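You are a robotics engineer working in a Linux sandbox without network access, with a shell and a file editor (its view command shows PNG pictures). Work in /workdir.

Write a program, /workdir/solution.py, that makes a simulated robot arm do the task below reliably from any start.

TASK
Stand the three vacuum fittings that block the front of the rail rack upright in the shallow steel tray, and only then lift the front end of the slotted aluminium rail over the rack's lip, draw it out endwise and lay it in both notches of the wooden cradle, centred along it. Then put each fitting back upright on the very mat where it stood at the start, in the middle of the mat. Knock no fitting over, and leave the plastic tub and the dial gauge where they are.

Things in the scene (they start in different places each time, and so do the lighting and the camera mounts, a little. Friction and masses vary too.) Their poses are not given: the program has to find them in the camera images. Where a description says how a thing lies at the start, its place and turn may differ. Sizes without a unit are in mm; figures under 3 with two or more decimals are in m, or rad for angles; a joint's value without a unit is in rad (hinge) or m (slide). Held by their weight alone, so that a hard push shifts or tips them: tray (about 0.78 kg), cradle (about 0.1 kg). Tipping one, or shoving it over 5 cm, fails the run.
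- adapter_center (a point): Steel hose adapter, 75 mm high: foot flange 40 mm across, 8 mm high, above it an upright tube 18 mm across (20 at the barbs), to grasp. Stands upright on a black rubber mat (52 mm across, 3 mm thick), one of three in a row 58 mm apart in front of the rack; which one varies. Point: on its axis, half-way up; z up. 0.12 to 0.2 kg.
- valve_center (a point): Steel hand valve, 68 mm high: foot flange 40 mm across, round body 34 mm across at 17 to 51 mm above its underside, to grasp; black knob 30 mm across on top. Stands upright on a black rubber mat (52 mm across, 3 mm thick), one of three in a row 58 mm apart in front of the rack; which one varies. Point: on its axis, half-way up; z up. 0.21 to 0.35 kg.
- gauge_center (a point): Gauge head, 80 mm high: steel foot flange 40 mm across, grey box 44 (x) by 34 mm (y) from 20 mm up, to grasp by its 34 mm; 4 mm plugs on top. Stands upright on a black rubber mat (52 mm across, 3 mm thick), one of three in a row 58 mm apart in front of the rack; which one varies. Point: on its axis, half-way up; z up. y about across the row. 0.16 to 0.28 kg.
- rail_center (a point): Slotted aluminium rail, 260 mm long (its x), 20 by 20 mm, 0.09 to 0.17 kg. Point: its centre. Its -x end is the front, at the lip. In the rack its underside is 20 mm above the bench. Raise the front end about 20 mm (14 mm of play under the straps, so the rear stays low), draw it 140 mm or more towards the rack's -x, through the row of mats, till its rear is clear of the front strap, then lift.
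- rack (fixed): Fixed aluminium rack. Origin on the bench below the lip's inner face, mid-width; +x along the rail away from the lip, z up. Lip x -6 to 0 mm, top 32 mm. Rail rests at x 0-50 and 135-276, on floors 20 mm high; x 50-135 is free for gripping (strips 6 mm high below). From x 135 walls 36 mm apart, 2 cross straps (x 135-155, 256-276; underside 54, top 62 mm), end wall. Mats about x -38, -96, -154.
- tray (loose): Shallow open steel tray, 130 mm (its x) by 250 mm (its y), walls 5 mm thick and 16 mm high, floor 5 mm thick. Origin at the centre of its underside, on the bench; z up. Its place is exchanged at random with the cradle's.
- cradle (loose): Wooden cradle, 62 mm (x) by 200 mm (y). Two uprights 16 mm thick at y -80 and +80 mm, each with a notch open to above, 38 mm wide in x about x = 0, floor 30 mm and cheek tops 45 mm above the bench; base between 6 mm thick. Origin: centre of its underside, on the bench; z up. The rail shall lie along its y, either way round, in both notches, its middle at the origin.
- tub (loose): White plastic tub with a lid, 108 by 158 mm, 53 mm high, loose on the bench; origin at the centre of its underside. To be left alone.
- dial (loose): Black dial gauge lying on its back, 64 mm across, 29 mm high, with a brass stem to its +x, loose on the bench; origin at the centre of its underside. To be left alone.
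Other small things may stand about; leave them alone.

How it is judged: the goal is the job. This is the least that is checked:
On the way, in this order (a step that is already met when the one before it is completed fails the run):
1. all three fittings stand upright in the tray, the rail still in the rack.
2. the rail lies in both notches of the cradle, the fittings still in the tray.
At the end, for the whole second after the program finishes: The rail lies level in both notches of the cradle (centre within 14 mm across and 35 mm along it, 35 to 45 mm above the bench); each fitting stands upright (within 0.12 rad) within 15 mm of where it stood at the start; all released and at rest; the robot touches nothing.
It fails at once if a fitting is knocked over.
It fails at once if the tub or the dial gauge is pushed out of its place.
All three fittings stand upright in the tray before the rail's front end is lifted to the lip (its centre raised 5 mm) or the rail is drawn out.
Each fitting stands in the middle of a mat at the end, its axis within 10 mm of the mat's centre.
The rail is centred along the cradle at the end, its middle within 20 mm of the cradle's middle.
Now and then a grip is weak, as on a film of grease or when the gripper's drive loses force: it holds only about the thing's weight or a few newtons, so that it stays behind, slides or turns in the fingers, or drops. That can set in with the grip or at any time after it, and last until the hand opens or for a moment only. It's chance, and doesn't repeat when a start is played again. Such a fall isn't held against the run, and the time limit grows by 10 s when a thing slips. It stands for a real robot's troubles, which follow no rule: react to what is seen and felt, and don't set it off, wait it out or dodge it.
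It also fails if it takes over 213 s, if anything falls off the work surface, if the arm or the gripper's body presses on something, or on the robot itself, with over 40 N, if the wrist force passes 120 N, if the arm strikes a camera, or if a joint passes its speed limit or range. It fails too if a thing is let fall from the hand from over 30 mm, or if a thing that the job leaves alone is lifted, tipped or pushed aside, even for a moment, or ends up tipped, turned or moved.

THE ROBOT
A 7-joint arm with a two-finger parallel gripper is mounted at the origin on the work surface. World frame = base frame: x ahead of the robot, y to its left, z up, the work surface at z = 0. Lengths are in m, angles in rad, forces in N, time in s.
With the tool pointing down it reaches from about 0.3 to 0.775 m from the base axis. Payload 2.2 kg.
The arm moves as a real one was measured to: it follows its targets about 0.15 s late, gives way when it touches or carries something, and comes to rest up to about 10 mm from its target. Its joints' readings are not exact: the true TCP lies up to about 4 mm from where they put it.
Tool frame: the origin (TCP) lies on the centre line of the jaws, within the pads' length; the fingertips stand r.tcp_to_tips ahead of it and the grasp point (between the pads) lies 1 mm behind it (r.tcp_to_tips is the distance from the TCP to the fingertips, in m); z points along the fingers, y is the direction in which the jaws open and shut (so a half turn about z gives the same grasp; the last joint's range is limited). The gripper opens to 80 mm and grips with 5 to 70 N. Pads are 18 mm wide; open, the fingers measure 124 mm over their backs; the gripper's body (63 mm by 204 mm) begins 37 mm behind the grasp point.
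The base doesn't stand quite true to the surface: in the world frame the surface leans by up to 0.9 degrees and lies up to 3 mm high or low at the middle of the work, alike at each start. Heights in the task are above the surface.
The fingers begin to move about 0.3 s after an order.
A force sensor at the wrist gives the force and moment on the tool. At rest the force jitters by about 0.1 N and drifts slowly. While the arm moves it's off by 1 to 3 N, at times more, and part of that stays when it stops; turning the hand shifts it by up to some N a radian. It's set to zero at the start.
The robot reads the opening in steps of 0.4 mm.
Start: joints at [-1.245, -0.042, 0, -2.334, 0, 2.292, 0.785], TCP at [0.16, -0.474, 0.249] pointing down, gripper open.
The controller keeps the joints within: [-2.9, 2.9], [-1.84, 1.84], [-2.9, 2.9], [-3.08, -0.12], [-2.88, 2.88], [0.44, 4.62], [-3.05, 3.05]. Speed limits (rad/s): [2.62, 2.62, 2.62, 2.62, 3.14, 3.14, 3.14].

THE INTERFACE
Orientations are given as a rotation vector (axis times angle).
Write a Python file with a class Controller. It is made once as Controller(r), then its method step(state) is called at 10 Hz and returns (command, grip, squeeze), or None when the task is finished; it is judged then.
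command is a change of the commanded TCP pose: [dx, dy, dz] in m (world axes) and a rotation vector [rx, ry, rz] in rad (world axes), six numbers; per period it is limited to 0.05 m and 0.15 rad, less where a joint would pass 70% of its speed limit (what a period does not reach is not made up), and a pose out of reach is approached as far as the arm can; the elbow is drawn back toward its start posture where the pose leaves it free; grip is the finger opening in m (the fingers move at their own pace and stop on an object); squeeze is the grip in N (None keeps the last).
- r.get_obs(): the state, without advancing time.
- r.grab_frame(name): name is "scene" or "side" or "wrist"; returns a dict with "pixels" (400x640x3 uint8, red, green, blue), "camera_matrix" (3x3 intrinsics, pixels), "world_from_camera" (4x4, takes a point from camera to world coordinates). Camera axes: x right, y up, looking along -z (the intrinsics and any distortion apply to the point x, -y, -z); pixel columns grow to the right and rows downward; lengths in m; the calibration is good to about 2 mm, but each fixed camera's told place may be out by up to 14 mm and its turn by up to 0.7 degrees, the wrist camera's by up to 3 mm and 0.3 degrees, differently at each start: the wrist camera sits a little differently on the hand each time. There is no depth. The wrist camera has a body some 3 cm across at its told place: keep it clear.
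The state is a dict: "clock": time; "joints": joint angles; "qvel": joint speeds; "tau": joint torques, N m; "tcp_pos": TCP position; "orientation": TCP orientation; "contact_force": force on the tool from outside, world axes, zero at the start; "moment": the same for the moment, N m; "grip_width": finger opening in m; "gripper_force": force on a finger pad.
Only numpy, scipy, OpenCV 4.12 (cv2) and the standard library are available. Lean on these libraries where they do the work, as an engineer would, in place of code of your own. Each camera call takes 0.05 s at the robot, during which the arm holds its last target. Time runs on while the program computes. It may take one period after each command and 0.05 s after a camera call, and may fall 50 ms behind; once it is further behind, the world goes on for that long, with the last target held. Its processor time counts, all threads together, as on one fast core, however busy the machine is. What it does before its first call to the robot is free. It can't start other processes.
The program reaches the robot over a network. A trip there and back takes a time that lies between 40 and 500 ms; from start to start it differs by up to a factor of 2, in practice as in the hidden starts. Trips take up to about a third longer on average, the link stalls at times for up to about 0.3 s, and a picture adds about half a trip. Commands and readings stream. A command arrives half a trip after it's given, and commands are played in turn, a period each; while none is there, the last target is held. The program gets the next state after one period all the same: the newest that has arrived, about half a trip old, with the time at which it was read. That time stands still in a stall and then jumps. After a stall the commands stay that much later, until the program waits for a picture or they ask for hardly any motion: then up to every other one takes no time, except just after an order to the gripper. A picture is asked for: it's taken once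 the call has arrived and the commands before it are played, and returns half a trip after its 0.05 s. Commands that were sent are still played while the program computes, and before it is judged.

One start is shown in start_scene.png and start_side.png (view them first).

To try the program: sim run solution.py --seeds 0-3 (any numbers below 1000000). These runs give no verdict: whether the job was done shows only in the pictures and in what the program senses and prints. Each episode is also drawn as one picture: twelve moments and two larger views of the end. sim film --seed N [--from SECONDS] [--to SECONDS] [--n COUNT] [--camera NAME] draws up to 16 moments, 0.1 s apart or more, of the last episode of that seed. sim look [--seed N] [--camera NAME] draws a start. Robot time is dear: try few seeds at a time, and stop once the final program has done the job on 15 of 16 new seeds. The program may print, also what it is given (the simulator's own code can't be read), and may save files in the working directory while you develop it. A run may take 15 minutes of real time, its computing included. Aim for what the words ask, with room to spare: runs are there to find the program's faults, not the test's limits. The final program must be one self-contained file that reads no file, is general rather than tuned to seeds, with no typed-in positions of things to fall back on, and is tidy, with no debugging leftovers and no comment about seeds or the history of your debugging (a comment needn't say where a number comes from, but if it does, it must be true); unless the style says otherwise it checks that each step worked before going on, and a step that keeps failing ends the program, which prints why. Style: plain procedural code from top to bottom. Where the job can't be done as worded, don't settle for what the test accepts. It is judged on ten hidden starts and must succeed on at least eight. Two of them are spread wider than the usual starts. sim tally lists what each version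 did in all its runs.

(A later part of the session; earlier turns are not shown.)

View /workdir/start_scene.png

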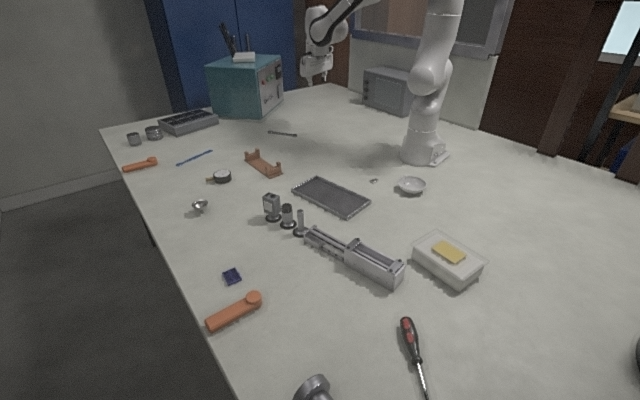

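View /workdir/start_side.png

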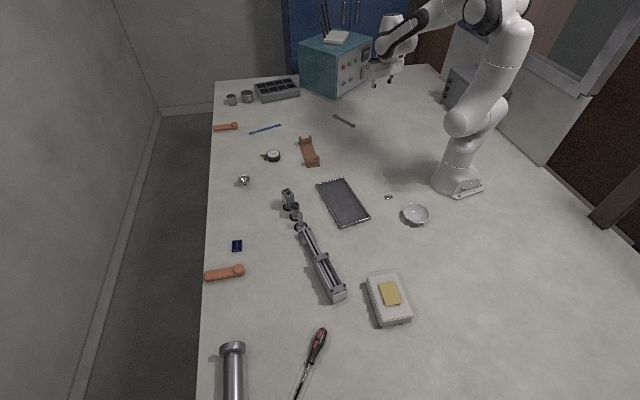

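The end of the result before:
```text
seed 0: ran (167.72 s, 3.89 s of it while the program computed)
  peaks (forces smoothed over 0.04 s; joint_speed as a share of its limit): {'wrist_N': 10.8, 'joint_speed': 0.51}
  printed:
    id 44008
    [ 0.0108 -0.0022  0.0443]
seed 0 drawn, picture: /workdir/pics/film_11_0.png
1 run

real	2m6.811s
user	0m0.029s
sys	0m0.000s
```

```bash
cd /workdir; python3 ld.py 44008 fits; python3 ld.py 44008 ph; python3 ld.py 44008 pics 9 125
```

View /workdir/pics/film_11_0.png

View /workdir/m.png

```text
11.5 refine ['red'] 154 [ 403.8  182.9    1.4 1732.     0. ] 0.75
11.5 refine ['red'] 154 [ 403.8  182.9    1.4 1731.7    0. ] 0.75
11.5 refine ['red'] 154 [ 403.8  182.9    1.4 1732.3    0. ] 0.75
17.1 refine ['grey'] 192 [ 530.4   -2.3    0.6 1345.     0. ] 0.59
17.1 refine ['grey'] 192 [ 530.4   -2.3    0.6 1345.     0. ] 0.59
17.1 refine ['grey'] 192 [ 530.5   -2.3    0.6 1345.1    0. ] 0.59
17.1 refine [] 48 [ 513.3  -35.8   -3.1 1345.1    0. ] 0.69
17.1 refine [] 48 [ 507.9  -94.7   -2.  1345.1    0. ] 0.45
17.1 refine [] 48 [ 505.3 -153.6   -6.6 1345.1    0. ] 0.53
17.1 fit_fitting ['gauge'] None [ 516.4  -37.    -0.1 1369.8    0. ] 0.13
17.1 fit_fitting ['adapter'] None [ 512.2  -37.5   -0.1 1345.1    0. ] 0.54
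17.1 fit_fitting ['valve'] None [ 519.1  -38.8   -0.1 1345.1    0. ] 0.21
17.1 fit_fitting ['gauge'] None [ 509.   -95.4    1.  1391.6    0. ] 0.44
17.1 fit_fitting ['adapter'] None [ 510.4  -88.9    1.  1345.1    0. ] 0.28
17.1 fit_fitting ['valve'] None [ 509.5  -87.     1.  1345.1    0. ] 0.2
17.1 fit_fitting ['gauge'] None [ 504.3 -148.1   -3.6  992.2    0. ] 0.16
17.1 fit_fitting ['adapter'] None [ 504.6 -159.5   -3.6 1345.1    0. ] 0.22
17.1 fit_fitting ['valve'] None [ 504.  -156.5   -3.6 1345.1    0. ] 0.39
19.7 refine ['grey'] 224 [ 379.3 -311.6   -5.9 1662.2    0. ] 0.6
19.7 refine ['grey'] 224 [ 379.3 -311.4   -3.9 1662.     0. ] 0.6
19.7 refine ['grey'] 224 [ 377.7 -314.1    3.6 1643.8    0. ] 0.5
39.7 fit_fitting ['gauge'] None [ 390.9 -389.2   -0.9 1663.9    0. ] 0.49
58.1 fit_fitting ['adapter'] None [ 383.3 -316.7   -0.9 1662.2    0. ] 0.43
74.9 fit_fitting ['valve'] None [ 363.2 -243.8   -0.9 1662.2    0. ] 0.55
78.4 refine [] 312 [ 557.1  126.7   31.9 1353.9   -8.7] 0.69
100.6 refine [] 312 [ 404.3  193.9   45.7 1727.9  -12.9] 0.83
119.3 fit_fitting ['valve'] None [ 511.1 -154.6   -3.6 1345.1    0. ] 0.48
132.0 fit_fitting ['valve'] None [ 507.1 -154.1   -3.6 1345.1    0. ] 0.52
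149.7 fit_fitting ['adapter'] None [ 513.2  -36.1   -0.1 1345.1    0. ] 0.57
166.1 fit_fitting ['gauge'] None [ 509.3  -92.2    1.  1393.4    0. ] 0.48
{'rack': array([ 530.5,   -2.3,    0.6, 1345.1,    0. ]), 'tray': array([ 379.3, -311.6,   -5.9, 1662.2,    0. ]), 'cradle': array([ 403.8,  182.9,    1.4, 1732.3,    0. ]), 'fittings': {'adapter': array([ 513.2,  -36.1,   -0.1, 1345.1,    0. ]), 'gauge': array([ 509.3,  -92.2,    1. , 1393.4,    0. ]), 'valve': array([ 507.1, -154.1,   -3.6, 1345.1,    0. ])}, 'homes': {'adapter': array([ 513.3,  -35.8,   -0.1, 1345.1,    0. ]), 'gauge': array([ 507.9,  -94.7,    1. , 1391.6,    0. ]), 'valve': array([ 505.3, -153.6,   -3.6, 1345.1,    0. ])}, 'plane': array([-3.1, 14.5, -0.3]), 'rail': array([ 404.3,  193.9,   45.7, 1727.9,  -12.9])} [-1.5  1.5 -0.5]
2.2 survey/move [ 434.3 -299.6  451.1] e [ 55.7  19.6  28.9   2.7 -38.2 177.4] F [-3.1 -0.5 -1.2] M [108. 599.  21.] w80.1 g0.0
2.5 survey/wait [ 479.4 -281.9  474.5] e [10.6  1.9  5.5  0.6 -3.7 17. ] F [-2.  -0.8 -0.4] M [ 27. 579.  43.] w80.1 g0.0
3.8 survey/move [ 495.1 -103.9  483.6] e [ -5.1  63.9  -3.6 -37.4 -27.6 -40.1] F [-0.6 -0.4 -0.7] M [-45. 643.  42.] w80.1 g0.0
4.1 survey/wait [482.3 -40.1 481.2] e [  7.7   0.1  -1.2 -15.9 -18.1  -5.4] F [-2.3 -1.5 -0.7] M [ 89. 669.  59.] w80.1 g0.0
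5.5 survey/move [481.5 139.2 480.1] e [ 8.5 60.8 -0.1 11.2 17.2 -8.5] F [-4.  -1.9 -0.3] M [ 22. 728.  31.] w80.1 g0.0
5.8 survey/wait [487.9 194.9 480.5] e [ 2.1  5.1 -0.5 10.2 22.6  0.6] F [-1.9 -0.4 -0.5] M [ 66. 727.  43.] w80.1 g0.0
11.1 inspect/look_down/move [412.7 156.8 270.1] e [ -3.5  -7.6 -50.9 -25.7  15.1 270.1] F [-1.8 -5.4 -1.4] M [-669.  210.   68.] w80.1 g0.0
11.4 inspect/look_down/wait [406.1 151.6 233.6] e [  3.   -2.4 -14.4 -16.2  18.1  46.6] F [-1.4 -4.9 -1.9] M [-706.  104.   88.] w80.1 g0.0
12.7 inspect/look_down/move [509.8 148.7 238.2] e [  49.2    2.1    1.     0.9   36.2 -148.5] F [-2.2 -6.  -0.4] M [-630.  176.   57.] w80.1 g0.0
13.0 inspect/look_down/wait [557.2 149.2 231.9] e [  1.8   1.5   7.3  14.7  19.9 -23.4] F [-1.1 -4.7 -0.5] M [-604.  151.   16.] w80.1 g0.0
14.1 inspect/look_down/move [555.7  88.1 232.3] e [-24.2 -54.2   6.9  -3.3 -23.3  39.6] F [-2.5 -2.5 -0.6] M [-606.  176.   51.] w80.1 g0.0
14.3 inspect/look_down/wait [537.   35.8 240.8] e [ -5.4  -1.9  -1.6 -18.2 -15.9  30.5] F [-2.3 -4.8  0.2] M [-749.  253.   54.] w80.1 g0.0
15.5 inspect/look_down/move [502.6 -47.  207.6] e [ -0.8 -45.6 -28.4   4.2 -15.5  -7.2] F [-2.7 -4.5  0.6] M [-676.  231.   56.] w80.1 g0.0
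15.8 inspect/look_down/wait [494.2 -90.6 182.6] e [  7.5  -2.   -3.4  14.   -9.1 -10.1] F [-1.5 -4.3 -1.3] M [-690.  254.   65.] w80.1 g0.0
16.7 inspect/look_down/move [ 498.3 -116.2  179.7] e [-12.6 -44.6  -0.6  12.   17.2   4.9] F [-1.9 -1.2 -0.6] M [-509.  234.   63.] w80.1 g0.0
17.0 inspect/look_down/wait [ 489.4 -161.   178.3] e [-3.6  0.3  0.9 11.5 28.3 20.1] F [-2.5 -4.7 -0. ] M [-691.  313.   48.] w80.1 g0.0
19.3 inspect/look_down/move [ 410.1 -291.5  233.7] e [-35.2 -51.6  25.4  -0.2   0.6 115.1] F [-4.3 -4.2 -0.9] M [-643.  138.   69.] w80.1 g0.0
19.6 inspect/look_down/wait [ 376.7 -335.6  259. ] e [-1.8 -7.5  0.2 -3.7  3.8 13.8] F [-1.5 -5.  -0.4] M [-720.  136.   88.] w80.1 g0.0
21.2 fitting/grasp/move [ 475.  -142.6  156.4] e [ 34.   47.1 -31.4 -66.1  -2.5 -64.4] F [ 0.6 -4.6 -0.1] M [-267.  125.   49.] w63.9 g0.0
22.7 fitting/grasp/settle [ 511.1 -100.4  124.8] e [-2.   4.9  0.2 20.7 11.5  9.6] F [-2.3 -3.7  0.4] M [-135.  145.   40.] w63.9 g0.0
23.9 fitting/grasp/move [503.5 -91.6  86.2] e [  5.5  -3.9 -29.3 -17.3 -33.2  -7.4] F [-0.7 -4.3 -0.1] M [-184.   84.   53.] w63.9 g0.0
25.9 fitting/grasp/settle [509.9 -95.8  55.4] e [-0.8  0.3  1.6  0.4  0.1 -4.6] F [-1.8 -4.1  0. ] M [-157.  133.   47.] w63.9 g0.0
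27.1 fitting/grasp/work_fingers [509.2 -95.5  55. ] e [-0.1  0.1  2.   1.3 -1.3  0.4] F [-1.7 -4.2 -0.3] M [-168.   67.   45.] w33.6 g50.0
28.0 fitting/move [509.4 -95.6  55.4] e [-0.4  0.1 23.7  1.6 -0.4  0.4] F [-2.1 -3.9 -2.5] M [-145.  170.   42.] w33.6 g50.0
29.3 fitting/settle [508.5 -95.6  74. ] e [0.5 0.1 5.1 3.  3.1 0.4] F [-2.3 -4.  -1.8] M [-142.  127.   39.] w33.6 g50.0
32.6 fitting/move [ 390.8 -316.7   77.2] e [ -4.9 -66.6   1.8   4.4  14.1  56.4] F [-1. -5. -2.] M [-159.  141.   33.] w33.6 g50.0
34.4 fitting/settle [ 385.5 -384.3   76.7] e [  0.4   1.    2.4  -6.7 -11.8   1.7] F [-1.  -4.2 -1.9] M [-188.   88.   47.] w33.6 g50.0
37.1 fitting/set_down [ 386.1 -383.8   53.9] e [-0.2  0.5 -1.   2.5  1.8 -5.4] F [-2.4 -3.5  5.1] M [ 30. 538.  45.] w33.6 g50.0
37.9 fitting/let_go/work_fingers [ 390.6 -388.3   57.2] e [-4.7  5.  -4.3 10.1 10.2 -6.3] F [-1.4 -4.6  0.1] M [-172.  122.   50.] w55.2 g0.0
39.3 fitting/look_down/move [ 377.3 -385.8  139.7] e [ 10.1 -14.6  19.5 234.5  -4.    8. ] F [-1.5 -3.6 -1.2] M [-271.   69.   49.] w63.9 g0.0
39.6 fitting/look_down/wait [ 374.4 -397.   168.3] e [ 13.   -3.4  -9.1  55.4 -17.9  16.6] F [-1.3 -4.2  0.7] M [-575.   70.   72.] w63.9 g0.0
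41.5 fitting/grasp/move [485.5 -91.7 134.5] e [ 26.7  54.2  -9.5 -47.3   9.9 -48.7] F [ 0.1 -5.6 -2.9] M [-215.  112.   46.] w49.1 g0.0
42.7 fitting/grasp/settle [515.9 -40.3 122.5] e [-3.7  2.9  2.5 12.6  6.1  6.5] F [-1.8 -4.1  0.1] M [-129.  135.   43.] w49.1 g0.0
44.1 fitting/grasp/move [509.5 -36.6  70.2] e [  2.7  -0.8 -20.3  -9.8 -11.1  -7.4] F [-2.1 -4.6  0.1] M [-169.  114.   41.] w49.1 g0.0
44.5 fitting/grasp/settle [510.3 -37.   51.8] e [ 1.9 -0.4 -1.9 -7.5  1.  -7.4] F [-2.5 -2.8 -0.8] M [-165.  144.   40.] w49.1 g0.0
45.6 fitting/grasp/work_fingers [514.1 -38.1  50.3] e [-1.9  0.7 -0.4  4.3  7.4 -9.9] F [-3.  -4.   1.2] M [-114.  322.   39.] w17.0 g49.8
46.6 fitting/move [515.7 -38.2  51.2] e [-3.5  0.7 21.9  4.8 10.3 -5.5] F [-1.9 -4.2 -1.3] M [-143.  180.   38.] w17.0 g49.8
47.8 fitting/settle [512.3 -37.3  69. ] e [-0.1 -0.2  4.1  0.8 -1.8  7.3] F [-1.8 -3.7 -1.9] M [-141.  128.   47.] w17.0 g49.8
50.6 fitting/move [ 390.8 -266.4   73.8] e [-11.5 -45.2  -0.7  12.2  25.5  47.7] F [-2.9 -3.6 -2.7] M [-146.  155.   36.] w17.0 g49.8
52.6 fitting/settle [ 380.5 -313.4   70.7] e [-1.2  1.8  2.4 -2.  -1.1  0.3] F [-1.2 -4.4 -1.7] M [-176.  112.   41.] w17.0 g49.8
55.4 fitting/set_down [ 380.4 -313.2   49.3] e [-1.1  1.6 -1.   4.8  3.4 -5.3] F [-2.  -4.3  2.9] M [-74. 189.  45.] w17.0 g49.8
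56.2 fitting/let_go/work_fingers [ 384.7 -316.3   51.7] e [-5.4  4.7 -3.4 12.  13.4 -5.4] F [-1.5 -4.3  0. ] M [-163.  137.   42.] w46.9 g0.0
57.7 fitting/look_down/move [ 370.3 -315.7  139.1] e [ 10.6 -13.   20.1 228.4  -4.7  15.7] F [-2.9 -3.9 -1.6] M [-275.   83.   52.] w49.1 g0.0
58.0 fitting/look_down/wait [ 368.1 -327.3  168. ] e [ 12.8  -1.4  -8.8  54.1 -14.8  18. ] F [-2.1 -4.4  0.3] M [-581.   73.   76.] w49.1 g0.0
59.4 fitting/grasp/move [ 477.4 -192.   133. ] e [  26.5   35.5   -8.  -120.    16.5 -104.4] F [-0.8 -3.4  1.5] M [-362.  152.   53.] w63.9 g0.0
60.5 fitting/grasp/settle [ 500.2 -161.4  125.7] e [ 3.8  4.9 -0.7 17.5  1.2 25.5] F [-2.2 -3.3  0.2] M [-132.  128.   40.] w63.9 g0.0
62.0 fitting/grasp/move [ 504.3 -154.9   56.3] e [ -0.3  -1.6 -20.8  -6.2  -1.6  -4.7] F [-1.7 -3.5 -0.3] M [-156.  125.   49.] w63.9 g0.0
64.0 fitting/grasp/settle [ 505.7 -157.2   34. ] e [-1.7  0.7  1.4  1.5  0.8 -4.1] F [-2.2 -3.8  0.1] M [-149.  127.   50.] w63.9 g0.0
65.0 fitting/grasp/work_fingers [ 504.6 -157.    33.4] e [-0.6  0.5  2.1  1.5 -1.3 -4.2] F [-2.1 -3.9  1.2] M [-145.  141.   37.] w33.3 g50.0
65.8 fitting/move [ 505.2 -157.2   34.5] e [-1.2  0.7 27.5  2.2  0.8 -3.7] F [-1.8 -3.5 -1.8] M [-146.  138.   48.] w33.3 g50.0
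67.2 fitting/settle [ 501.6 -156.1   58. ] e [ 2.4 -0.4  4.1  0.8 -1.   2.2] F [-1.6 -3.3 -2.2] M [-150.  126.   42.] w33.3 g50.0
69.0 fitting/move [ 390.9 -222.1   62. ] e [-32.1 -19.1   0.   -6.3 -11.6  79. ] F [-1.9 -3.5 -2.6] M [-182.   86.   46.] w33.3 g50.0
69.3 fitting/settle [ 361.  -238.6   62.7] e [-2.2 -2.6 -0.7 -6.4  4.9  5.8] F [-3.  -5.2 -2. ] M [-254.  215.   43.] w33.3 g50.0
72.2 fitting/set_down [ 360.1 -242.    34.6] e [-1.2  0.8 -1.   2.7  1.3  1.7] F [-2.  -3.9  2.9] M [-79. 220.  45.] w33.3 g50.0
73.0 fitting/let_go/work_fingers [ 364.1 -244.7   37.4] e [-5.3  3.5 -3.8  9.4 10.8  1.2] F [-1.4 -4.5 -0.2] M [-164.  119.   46.] w54.8 g0.0
74.4 fitting/look_down/move [ 351.7 -240.2  133.7] e [  8.7 -18.1  25.5 283.2   6.    8.2] F [-2.4 -4.4 -1.1] M [-164.  119.   47.] w63.9 g0.0
74.8 fitting/look_down/wait [ 349.1 -255.2  164.1] e [ 11.3  -3.1  -4.9  72.6 -11.8  13.5] F [-1.4 -3.8  0.1] M [-549.   64.   73.] w63.9 g0.0
76.6 rail/find_rail/look_down/move [523.4 -21.5 215.7] e [ 45.5  52.3   3.5  -1.8   7.2 -72.7] F [-4.3 -3.2  0.1] M [-576.  188.   56.] w63.9 g0.0
76.9 rail/find_rail/look_down/wait [560.1  28.7 223.2] e [  8.7   2.1  -4.1 -11.5   7.1  19.5] F [-2.8 -1.9 -1. ] M [-501.  186.   48.] w63.9 g0.0
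78.0 rail/find_rail/look_down/move [561.5  94.7 213.8] e [-24.3  66.4   5.4 -14.1 -22.5  -2.2] F [-1.3 -4.5 -1.1] M [-663.  152.   42.] w63.9 g0.0
78.3 rail/find_rail/look_down/wait [543.3 162.6 214.5] e [ -6.1  -1.5   4.7  -1.3 -17.  -13.2] F [-2.1 -1.9 -0.4] M [-474.  230.   81.] w63.9 g0.0
79.5 rail/grasp/move [533.8 141.7 205.7] e [  17.5  -41.1  -80.7 -231.2   58.    11.4] F [-2.7 -2.6  1. ] M [-412.  219.   68.] w49.9 g0.0
80.0 rail/grasp/settle [544.9  98.8 124.9] e [ 6.4  1.9  0.1 -2.7  2.7 11.2] F [-1.7 -3.9 -1.1] M [-191.  122.   42.] w49.9 g0.0
81.6 rail/grasp/move [550.4  99.3  63.1] e [  0.9   1.3 -29.4   6.2 -14.5  12.5] F [-2.5 -3.9  0.6] M [-148.  110.   39.] w49.9 g0.0
82.1 rail/grasp/settle [550.2  99.5  34.3] e [ 1.2  1.1 -0.6  0.7  0.   3.2] F [-2.2 -4.4 -0.9] M [-164.  138.   45.] w49.9 g0.0
83.3 rail/grasp/work_fingers [553.4 100.8  34. ] e [ -2.1  -0.2  -0.3   1.8  10.4 -10.6] F [-2.  -3.9  0.3] M [-137.  144.   32.] w19.7 g49.9
84.7 rail/move [556.8 102.7  36.3] e [ -5.4  -1.7   9.1 -43.6  34.4 -21.2] F [-2.2 -3.7  0.4] M [ 40. 159.  63.] w19.7 g49.9
85.9 rail/settle [551.7 100.9  43.4] e [-0.3  0.1  1.9 -9.9 -4.2  5.8] F [-1.9 -3.5 -0.2] M [64. 27. 11.] w19.7 g49.9
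88.8 rail/move [519.3 -45.4  54.7] e [ -3.3 -14.4   0.5   3.4   2.6  -8.4] F [-2.6 -4.7 -0.9] M [-84. 117.  38.] w19.7 g49.9
88.9 rail/settle [517.5 -52.7  55.1] e [-1.5 -7.2  0.   2.3  1.9 -6.6] F [-2.1 -4.3 -1. ] M [-80. 126.  34.] w19.7 g49.9
91.9 rail/move [412.5 120.5  72.7] e [-4.4 36.1 -1.7  6.5  7.7 69.5] F [-0.8 -4.7 -1.9] M [-220.  104.   39.] w19.7 g49.9
93.9 rail/settle [409.9 156.2  69.6] e [-1.8  0.3  1.4  0.1  8.1  4.8] F [-1.2 -4.5 -1.3] M [-245.  103.   47.] w19.7 g49.9
96.3 rail/set_down [409.4 157.   44.9] e [-1.3 -0.5 -1.  -1.6  2.4 -1.2] F [-1.8 -5.2  4.9] M [-404.  230.   56.] w19.7 g49.9
97.1 rail/let_go/work_fingers [410.4 157.4  44.1] e [-2.2 -0.9 -0.2 -3.2  8.   0.2] F [-0.9 -4.4  0.1] M [-211.  112.   44.] w38.6 g0.0
98.8 rail/find_rail/look_down/move [431.2 111.3 171.1] e [ 17.9 -19.5  48.1 155.9  19.3  15.4] F [-0.6 -5.4  1.4] M [-452.   24.   43.] w49.9 g0.0
99.2 rail/find_rail/look_down/wait [441.6  90.4 215.4] e [ 7.5  1.4  3.7 34.4 -0.4  3.9] F [-0.5 -5.4  1.1] M [-625.   -0.   63.] w49.9 g0.0
100.2 rail/find_rail/look_down/move [411.1 155.8 212.3] e [-40.5  44.7   6.8 -10.2 -42.7 -49. ] F [-1.6 -4.7 -1. ] M [-658. -118.   61.] w49.9 g0.0
100.5 rail/find_rail/look_down/wait [368.9 212.  216.7] e [  1.6 -11.4   2.5  -4.2 -31.1 -44.1] F [-2.7 -2.3 -2.1] M [-484.   40.   89.] w49.9 g0.0
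102.7 fitting/grasp/move [ 357.  -174.1  147.3] e [  6.2 -69.7 -22.3 -51.1  29.3 -11.4] F [-0.2 -4.6 -1.1] M [-273.  154.   40.] w63.9 g0.0
103.7 fitting/grasp/settle [ 367.  -240.5  121.6] e [ -3.8  -3.3   3.4   5.9  -1.9 -14.4] F [-1.8 -4.  -0.3] M [-167.   97.   40.] w63.9 g0.0
105.2 fitting/grasp/move [ 360.3 -241.9   63.4] e [  3.   -1.9 -25.3   2.7  -6.9   4.7] F [-1.  -4.4 -0.1] M [-172.   97.   46.] w63.9 g0.0
106.6 fitting/grasp/settle [ 364.8 -244.2   39.6] e [-1.6  0.4 -1.5 -6.   3.3  3.3] F [-1.6 -4.1 -0.1] M [-186.  113.   46.] w63.9 g0.0
107.6 fitting/grasp/work_fingers [ 363.5 -244.2   37.3] e [ -0.2   0.4   0.8  -5.3  -1.3 -10.5] F [-1.5 -4.   1.4] M [-136.  172.   33.] w33.3 g50.0
108.5 fitting/move [ 363.8 -244.3   37.6] e [ -0.5   0.5  24.5  -3.9  -1.1 -14.2] F [-1.6 -3.5 -2.5] M [-166.  143.   40.] w33.3 g50.0
109.7 fitting/settle [ 363.6 -244.1   57.2] e [-0.4  0.3  4.9  1.   2.5  2.5] F [-0.8 -4.2 -1.8] M [-176.  101.   47.] w33.3 g50.0
111.5 fitting/move [ 468.4 -174.6   64. ] e [ 36.9  21.   -1.9  -5.1   5.3 -82.6] F [-2.7 -3.5 -1.8] M [-176.  133.   47.] w33.3 g50.0
113.5 fitting/settle [ 507.6 -154.5   60.3] e [-2.3  0.9  1.7  3.1 -0.6 -0.9] F [-1.8 -3.8 -1.7] M [-150.  128.   40.] w33.3 g50.0
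116.4 fitting/set_down [ 506.  -153.8   36.2] e [-0.7  0.3 -1.   4.6  0.6 -1.9] F [-3.7 -3.6  4.9] M [-15. 695.  69.] w33.3 g50.0
117.4 fitting/let_go/work_fingers [ 511.7 -155.2   39.5] e [-6.4  1.6 -4.3  7.5 11.2 -2.4] F [-1.9 -4.1  0.2] M [-138.  144.   36.] w55.6 g0.0
118.9 fitting/look_down/move [ 496.  -161.7  137.6] e [  5.5  -8.6  21.5 212.7 -65.6  25.9] F [-2.1 -3.8 -2.8] M [-254.  160.   43.] w63.9 g0.0
119.2 fitting/look_down/wait [ 491.3 -175.7  159.3] e [ 10.1   5.4  -0.2  40.9 -25.4  24.7] F [-2.8 -4.6  1. ] M [-610.  224.   58.] w63.9 g0.0
120.2 fitting/grasp/move [ 502.7 -157.6  149.9] e [   8.4    3.   -24.9 -230.1   36.7  -21.4] F [-1.4 -4.2 -1.3] M [-579.  196.   52.] w63.9 g0.0
120.7 fitting/grasp/settle [ 512.7 -155.   124.1] e [ -1.6   0.4   0.9 -38.   -1.7  -6.7] F [-1.6 -4.5 -0.4] M [-242.  134.   47.] w63.9 g0.0
122.2 fitting/grasp/move [ 507.3 -153.2   61.5] e [  3.8  -1.4 -26.1   6.1   1.4   1.3] F [-1.6 -3.2  0. ] M [-135.  128.   44.] w63.9 g0.0
123.5 fitting/grasp/settle [ 512.3 -154.7   37.7] e [-1.2  0.1 -2.3  5.2 -2.   1.1] F [-2.4 -3.6  0. ] M [-136.  128.   40.] w63.9 g0.0
124.5 fitting/grasp/work_fingers [ 510.8 -154.3   34.8] e [ 0.3 -0.3  0.7  3.8 -6.8  1.1] F [-1.6 -3.6  0.6] M [-137.   95.   44.] w33.3 g50.0
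125.2 fitting/move [ 510.8 -154.3   34.8] e [ 0.3 -0.3 13.7  3.8 -6.8  1.1] F [-1.7 -3.7  0.7] M [-140.  103.   38.] w33.3 g50.0
126.5 fitting/settle [ 514.1 -156.7   46. ] e [-3.   2.1  2.4  9.  10.8  3.6] F [-1.7 -3.8 -2.4] M [-125.  150.   36.] w33.3 g50.0
127.1 fitting/move [ 511.6 -155.8   49.5] e [-6.3  2.2 -1.1  8.9 12.3 -0.2] F [-2.  -3.6 -1.8] M [-125.  151.   40.] w33.3 g50.0
127.2 fitting/settle [ 510.9 -155.6   49.2] e [-5.6  2.  -0.8  8.4 11.2 -0.8] F [-1.4 -3.7 -2.4] M [-141.  117.   44.] w33.3 g50.0
129.3 fitting/set_down [ 500.9 -152.2   34.9] e [  4.4  -1.4  -1.   -6.2 -19.3  -0.3] F [-8.7  0.2 15. ] M [ 726. 1704.   33.] w33.3 g50.0
130.1 fitting/let_go/work_fingers [ 508.4 -154.3   38.8] e [-3.1  0.7 -4.9 -2.5 -5.8  0.1] F [-2.1 -3.7  0.1] M [-155.  113.   51.] w53.7 g0.0
131.6 fitting/look_down/move [ 496.6 -160.7  137.2] e [  4.9  -9.6  22.  208.3 -59.4   9.9] F [-3.2 -3.1 -0.4] M [-257.  161.   45.] w63.9 g0.0
131.9 fitting/look_down/wait [ 491.5 -175.2  159.9] e [  9.9   4.9  -0.8  27.9 -19.5   8.8] F [-2.2 -5.1 -0.3] M [-640.  190.   44.] w63.9 g0.0
133.2 fitting/grasp/move [ 416.6 -277.7  133. ] e [ -33.2  -39.    -8.  -133.7  -13.   117.7] F [-1.9 -3.2  1.5] M [-416.  119.   64.] w49.1 g0.0
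134.6 fitting/grasp/settle [ 387.4 -311.7  126. ] e [-4.1 -5.1 -1.  -2.8  1.  -2.2] F [-1.5 -4.2  0.3] M [-179.  108.   40.] w49.1 g0.0
135.8 fitting/grasp/move [ 377.  -314.4   80.6] e [  6.4  -2.3 -31.5   9.   -1.7   2.9] F [-1.  -3.7  0.8] M [-152.  108.   35.] w49.1 g0.0
137.2 fitting/grasp/settle [ 384.4 -317.9   51.1] e [-1.   1.2 -2.1 -0.9 -3.5 -4.2] F [-0.4 -4.3  0.2] M [-177.  103.   40.] w49.1 g0.0
138.3 fitting/grasp/work_fingers [ 383.3 -316.8   47.3] e [ 0.1  0.1  1.8 -5.5 -5.4 -3.2] F [-1.2 -4.1  0.5] M [-152.  137.   42.] w17.0 g50.0
139.3 fitting/move [ 383.6 -317.    47.6] e [-0.2  0.3 25.5 -5.2 -4.4 -2.9] F [-1.5 -4.  -1.9] M [-163.  118.   42.] w17.0 g50.0
140.5 fitting/settle [ 384.1 -317.1   68.3] e [-0.8  0.4  4.7  2.   6.3 -2.9] F [-0.9 -4.2 -1.8] M [-174.  119.   50.] w17.0 g50.0
143.4 fitting/move [462.1 -23.2  84.1] e [ 51.2 -12.6 -11.   10.6  41.4   4. ] F [-2.5 -3.1 -1.7] M [-84. 239.  41.] w17.0 g50.0
144.8 fitting/settle [513.4 -36.5  70.7] e [-0.1  0.7  2.4  3.  -8.  -3. ] F [-1.9 -3.7 -1.5] M [-135.  120.   41.] w17.0 g50.0
147.0 fitting/set_down [512.5 -35.4  48.5] e [ 0.7 -0.4 -1.  -5.6  0.7 -1.4] F [-3.4 -4.1  2.5] M [-200.  635.   54.] w17.0 g50.0
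147.9 fitting/let_go/work_fingers [515.4 -35.3  50. ] e [-2.1 -0.5 -2.5 -4.7  6.5 -2. ] F [-1.8 -3.4  0.1] M [-152.  131.   42.] w46.1 g0.0
149.3 fitting/look_down/move [511.5 -43.9 130.6] e [ -2.1  -8.6  28.5 218.5 -56.9  15. ] F [-3.1 -3.3  0.3] M [-243.  150.   42.] w49.1 g0.0
149.6 fitting/look_down/wait [503.8 -59.6 156. ] e [  5.6   7.    3.2  40.1 -25.1  13.3] F [-2.  -4.3  0.5] M [-600.  231.   61.] w49.1 g0.0
151.4 fitting/grasp/move [ 406.4 -318.1  137.1] e [-15.5 -71.1 -12.1 -83.6  -8.8  73.5] F [-2.8 -4.7  0.1] M [-320.  119.   45.] w63.9 g0.0
152.6 fitting/grasp/settle [ 394.3 -385.4  124.3] e [ -3.4  -3.8   0.7  -1.6  -1.9 -11.8] F [-0.9 -3.9  0.4] M [-176.  103.   35.] w63.9 g0.0
153.8 fitting/grasp/move [ 389.1 -388.2   77.4] e [  1.8  -1.1 -22.4   1.2  -2.9  -1.7] F [-1.4 -4.2  0.6] M [-176.  104.   50.] w63.9 g0.0
154.1 fitting/grasp/settle [ 389.4 -388.    58.7] e [ 1.5 -1.2 -3.6  3.3 -2.3 -0.4] F [-1.2 -4.8 -0.7] M [-165.  104.   45.] w63.9 g0.0
155.1 fitting/grasp/work_fingers [ 392.3 -390.7   56.7] e [-1.4  1.5 -1.6  5.   3.3  0.6] F [-1.5 -3.9  0.2] M [-157.  152.   39.] w33.6 g50.0
155.9 fitting/move [ 392.5 -390.9   56.7] e [-1.6  1.7 22.3  5.3  3.3  0.6] F [-1.6 -3.9 -2. ] M [-160.  114.   40.] w33.6 g50.0
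157.2 fitting/settle [ 391.1 -389.2   74.1] e [-0.2 -0.   5.  -2.8 -0.3 -0.2] F [-1.4 -4.2 -1.7] M [-181.  111.   44.] w33.6 g50.0
160.3 fitting/move [456.2 -81.6  88.5] e [ 51.6 -13.1  -9.4  12.7  31.3   7.3] F [-3.1 -3.6 -0.5] M [-46. 258.  44.] w33.6 g50.0
161.5 fitting/settle [506.2 -95.2  76.6] e [ 1.6  0.5  2.4  6.6 -9.   7. ] F [-2.3 -3.5 -1.3] M [-134.  113.   45.] w33.6 g50.0
163.5 fitting/set_down [507.  -94.5  57.9] e [ 0.8 -0.3 -1.  -5.7 -8.2  0.4] F [-2.8 -2.9  2.2] M [-136.  339.   44.] w33.6 g50.0
164.3 fitting/let_go/work_fingers [510.1 -95.5  59. ] e [-2.2  0.7 -2.1 -3.4  4.5  1.2] F [-1.8 -3.8  0.1] M [-157.  133.   35.] w54.4 g0.0
165.7 fitting/look_down/move [ 505.1 -102.4  129.4] e [ -0.3  -9.2  29.8 227.5 -45.9   9.7] F [-2.  -2.8 -0.2] M [-238.  139.   44.] w63.9 g0.0
166.0 fitting/look_down/wait [ 496.6 -117.8  155.9] e [  8.2   6.1   3.3  43.2 -21.4   9.4] F [-2.3 -4.9 -0.8] M [-607.  197.   66.] w63.9 g0.0
166.1  [ 497.3 -114.3  157.8] e [  7.5   2.7   1.3  26.3 -18.    3.4] F [-2.  -4.2 -0.7] M [-605.  159.   53.] w63.9 g0.0
```

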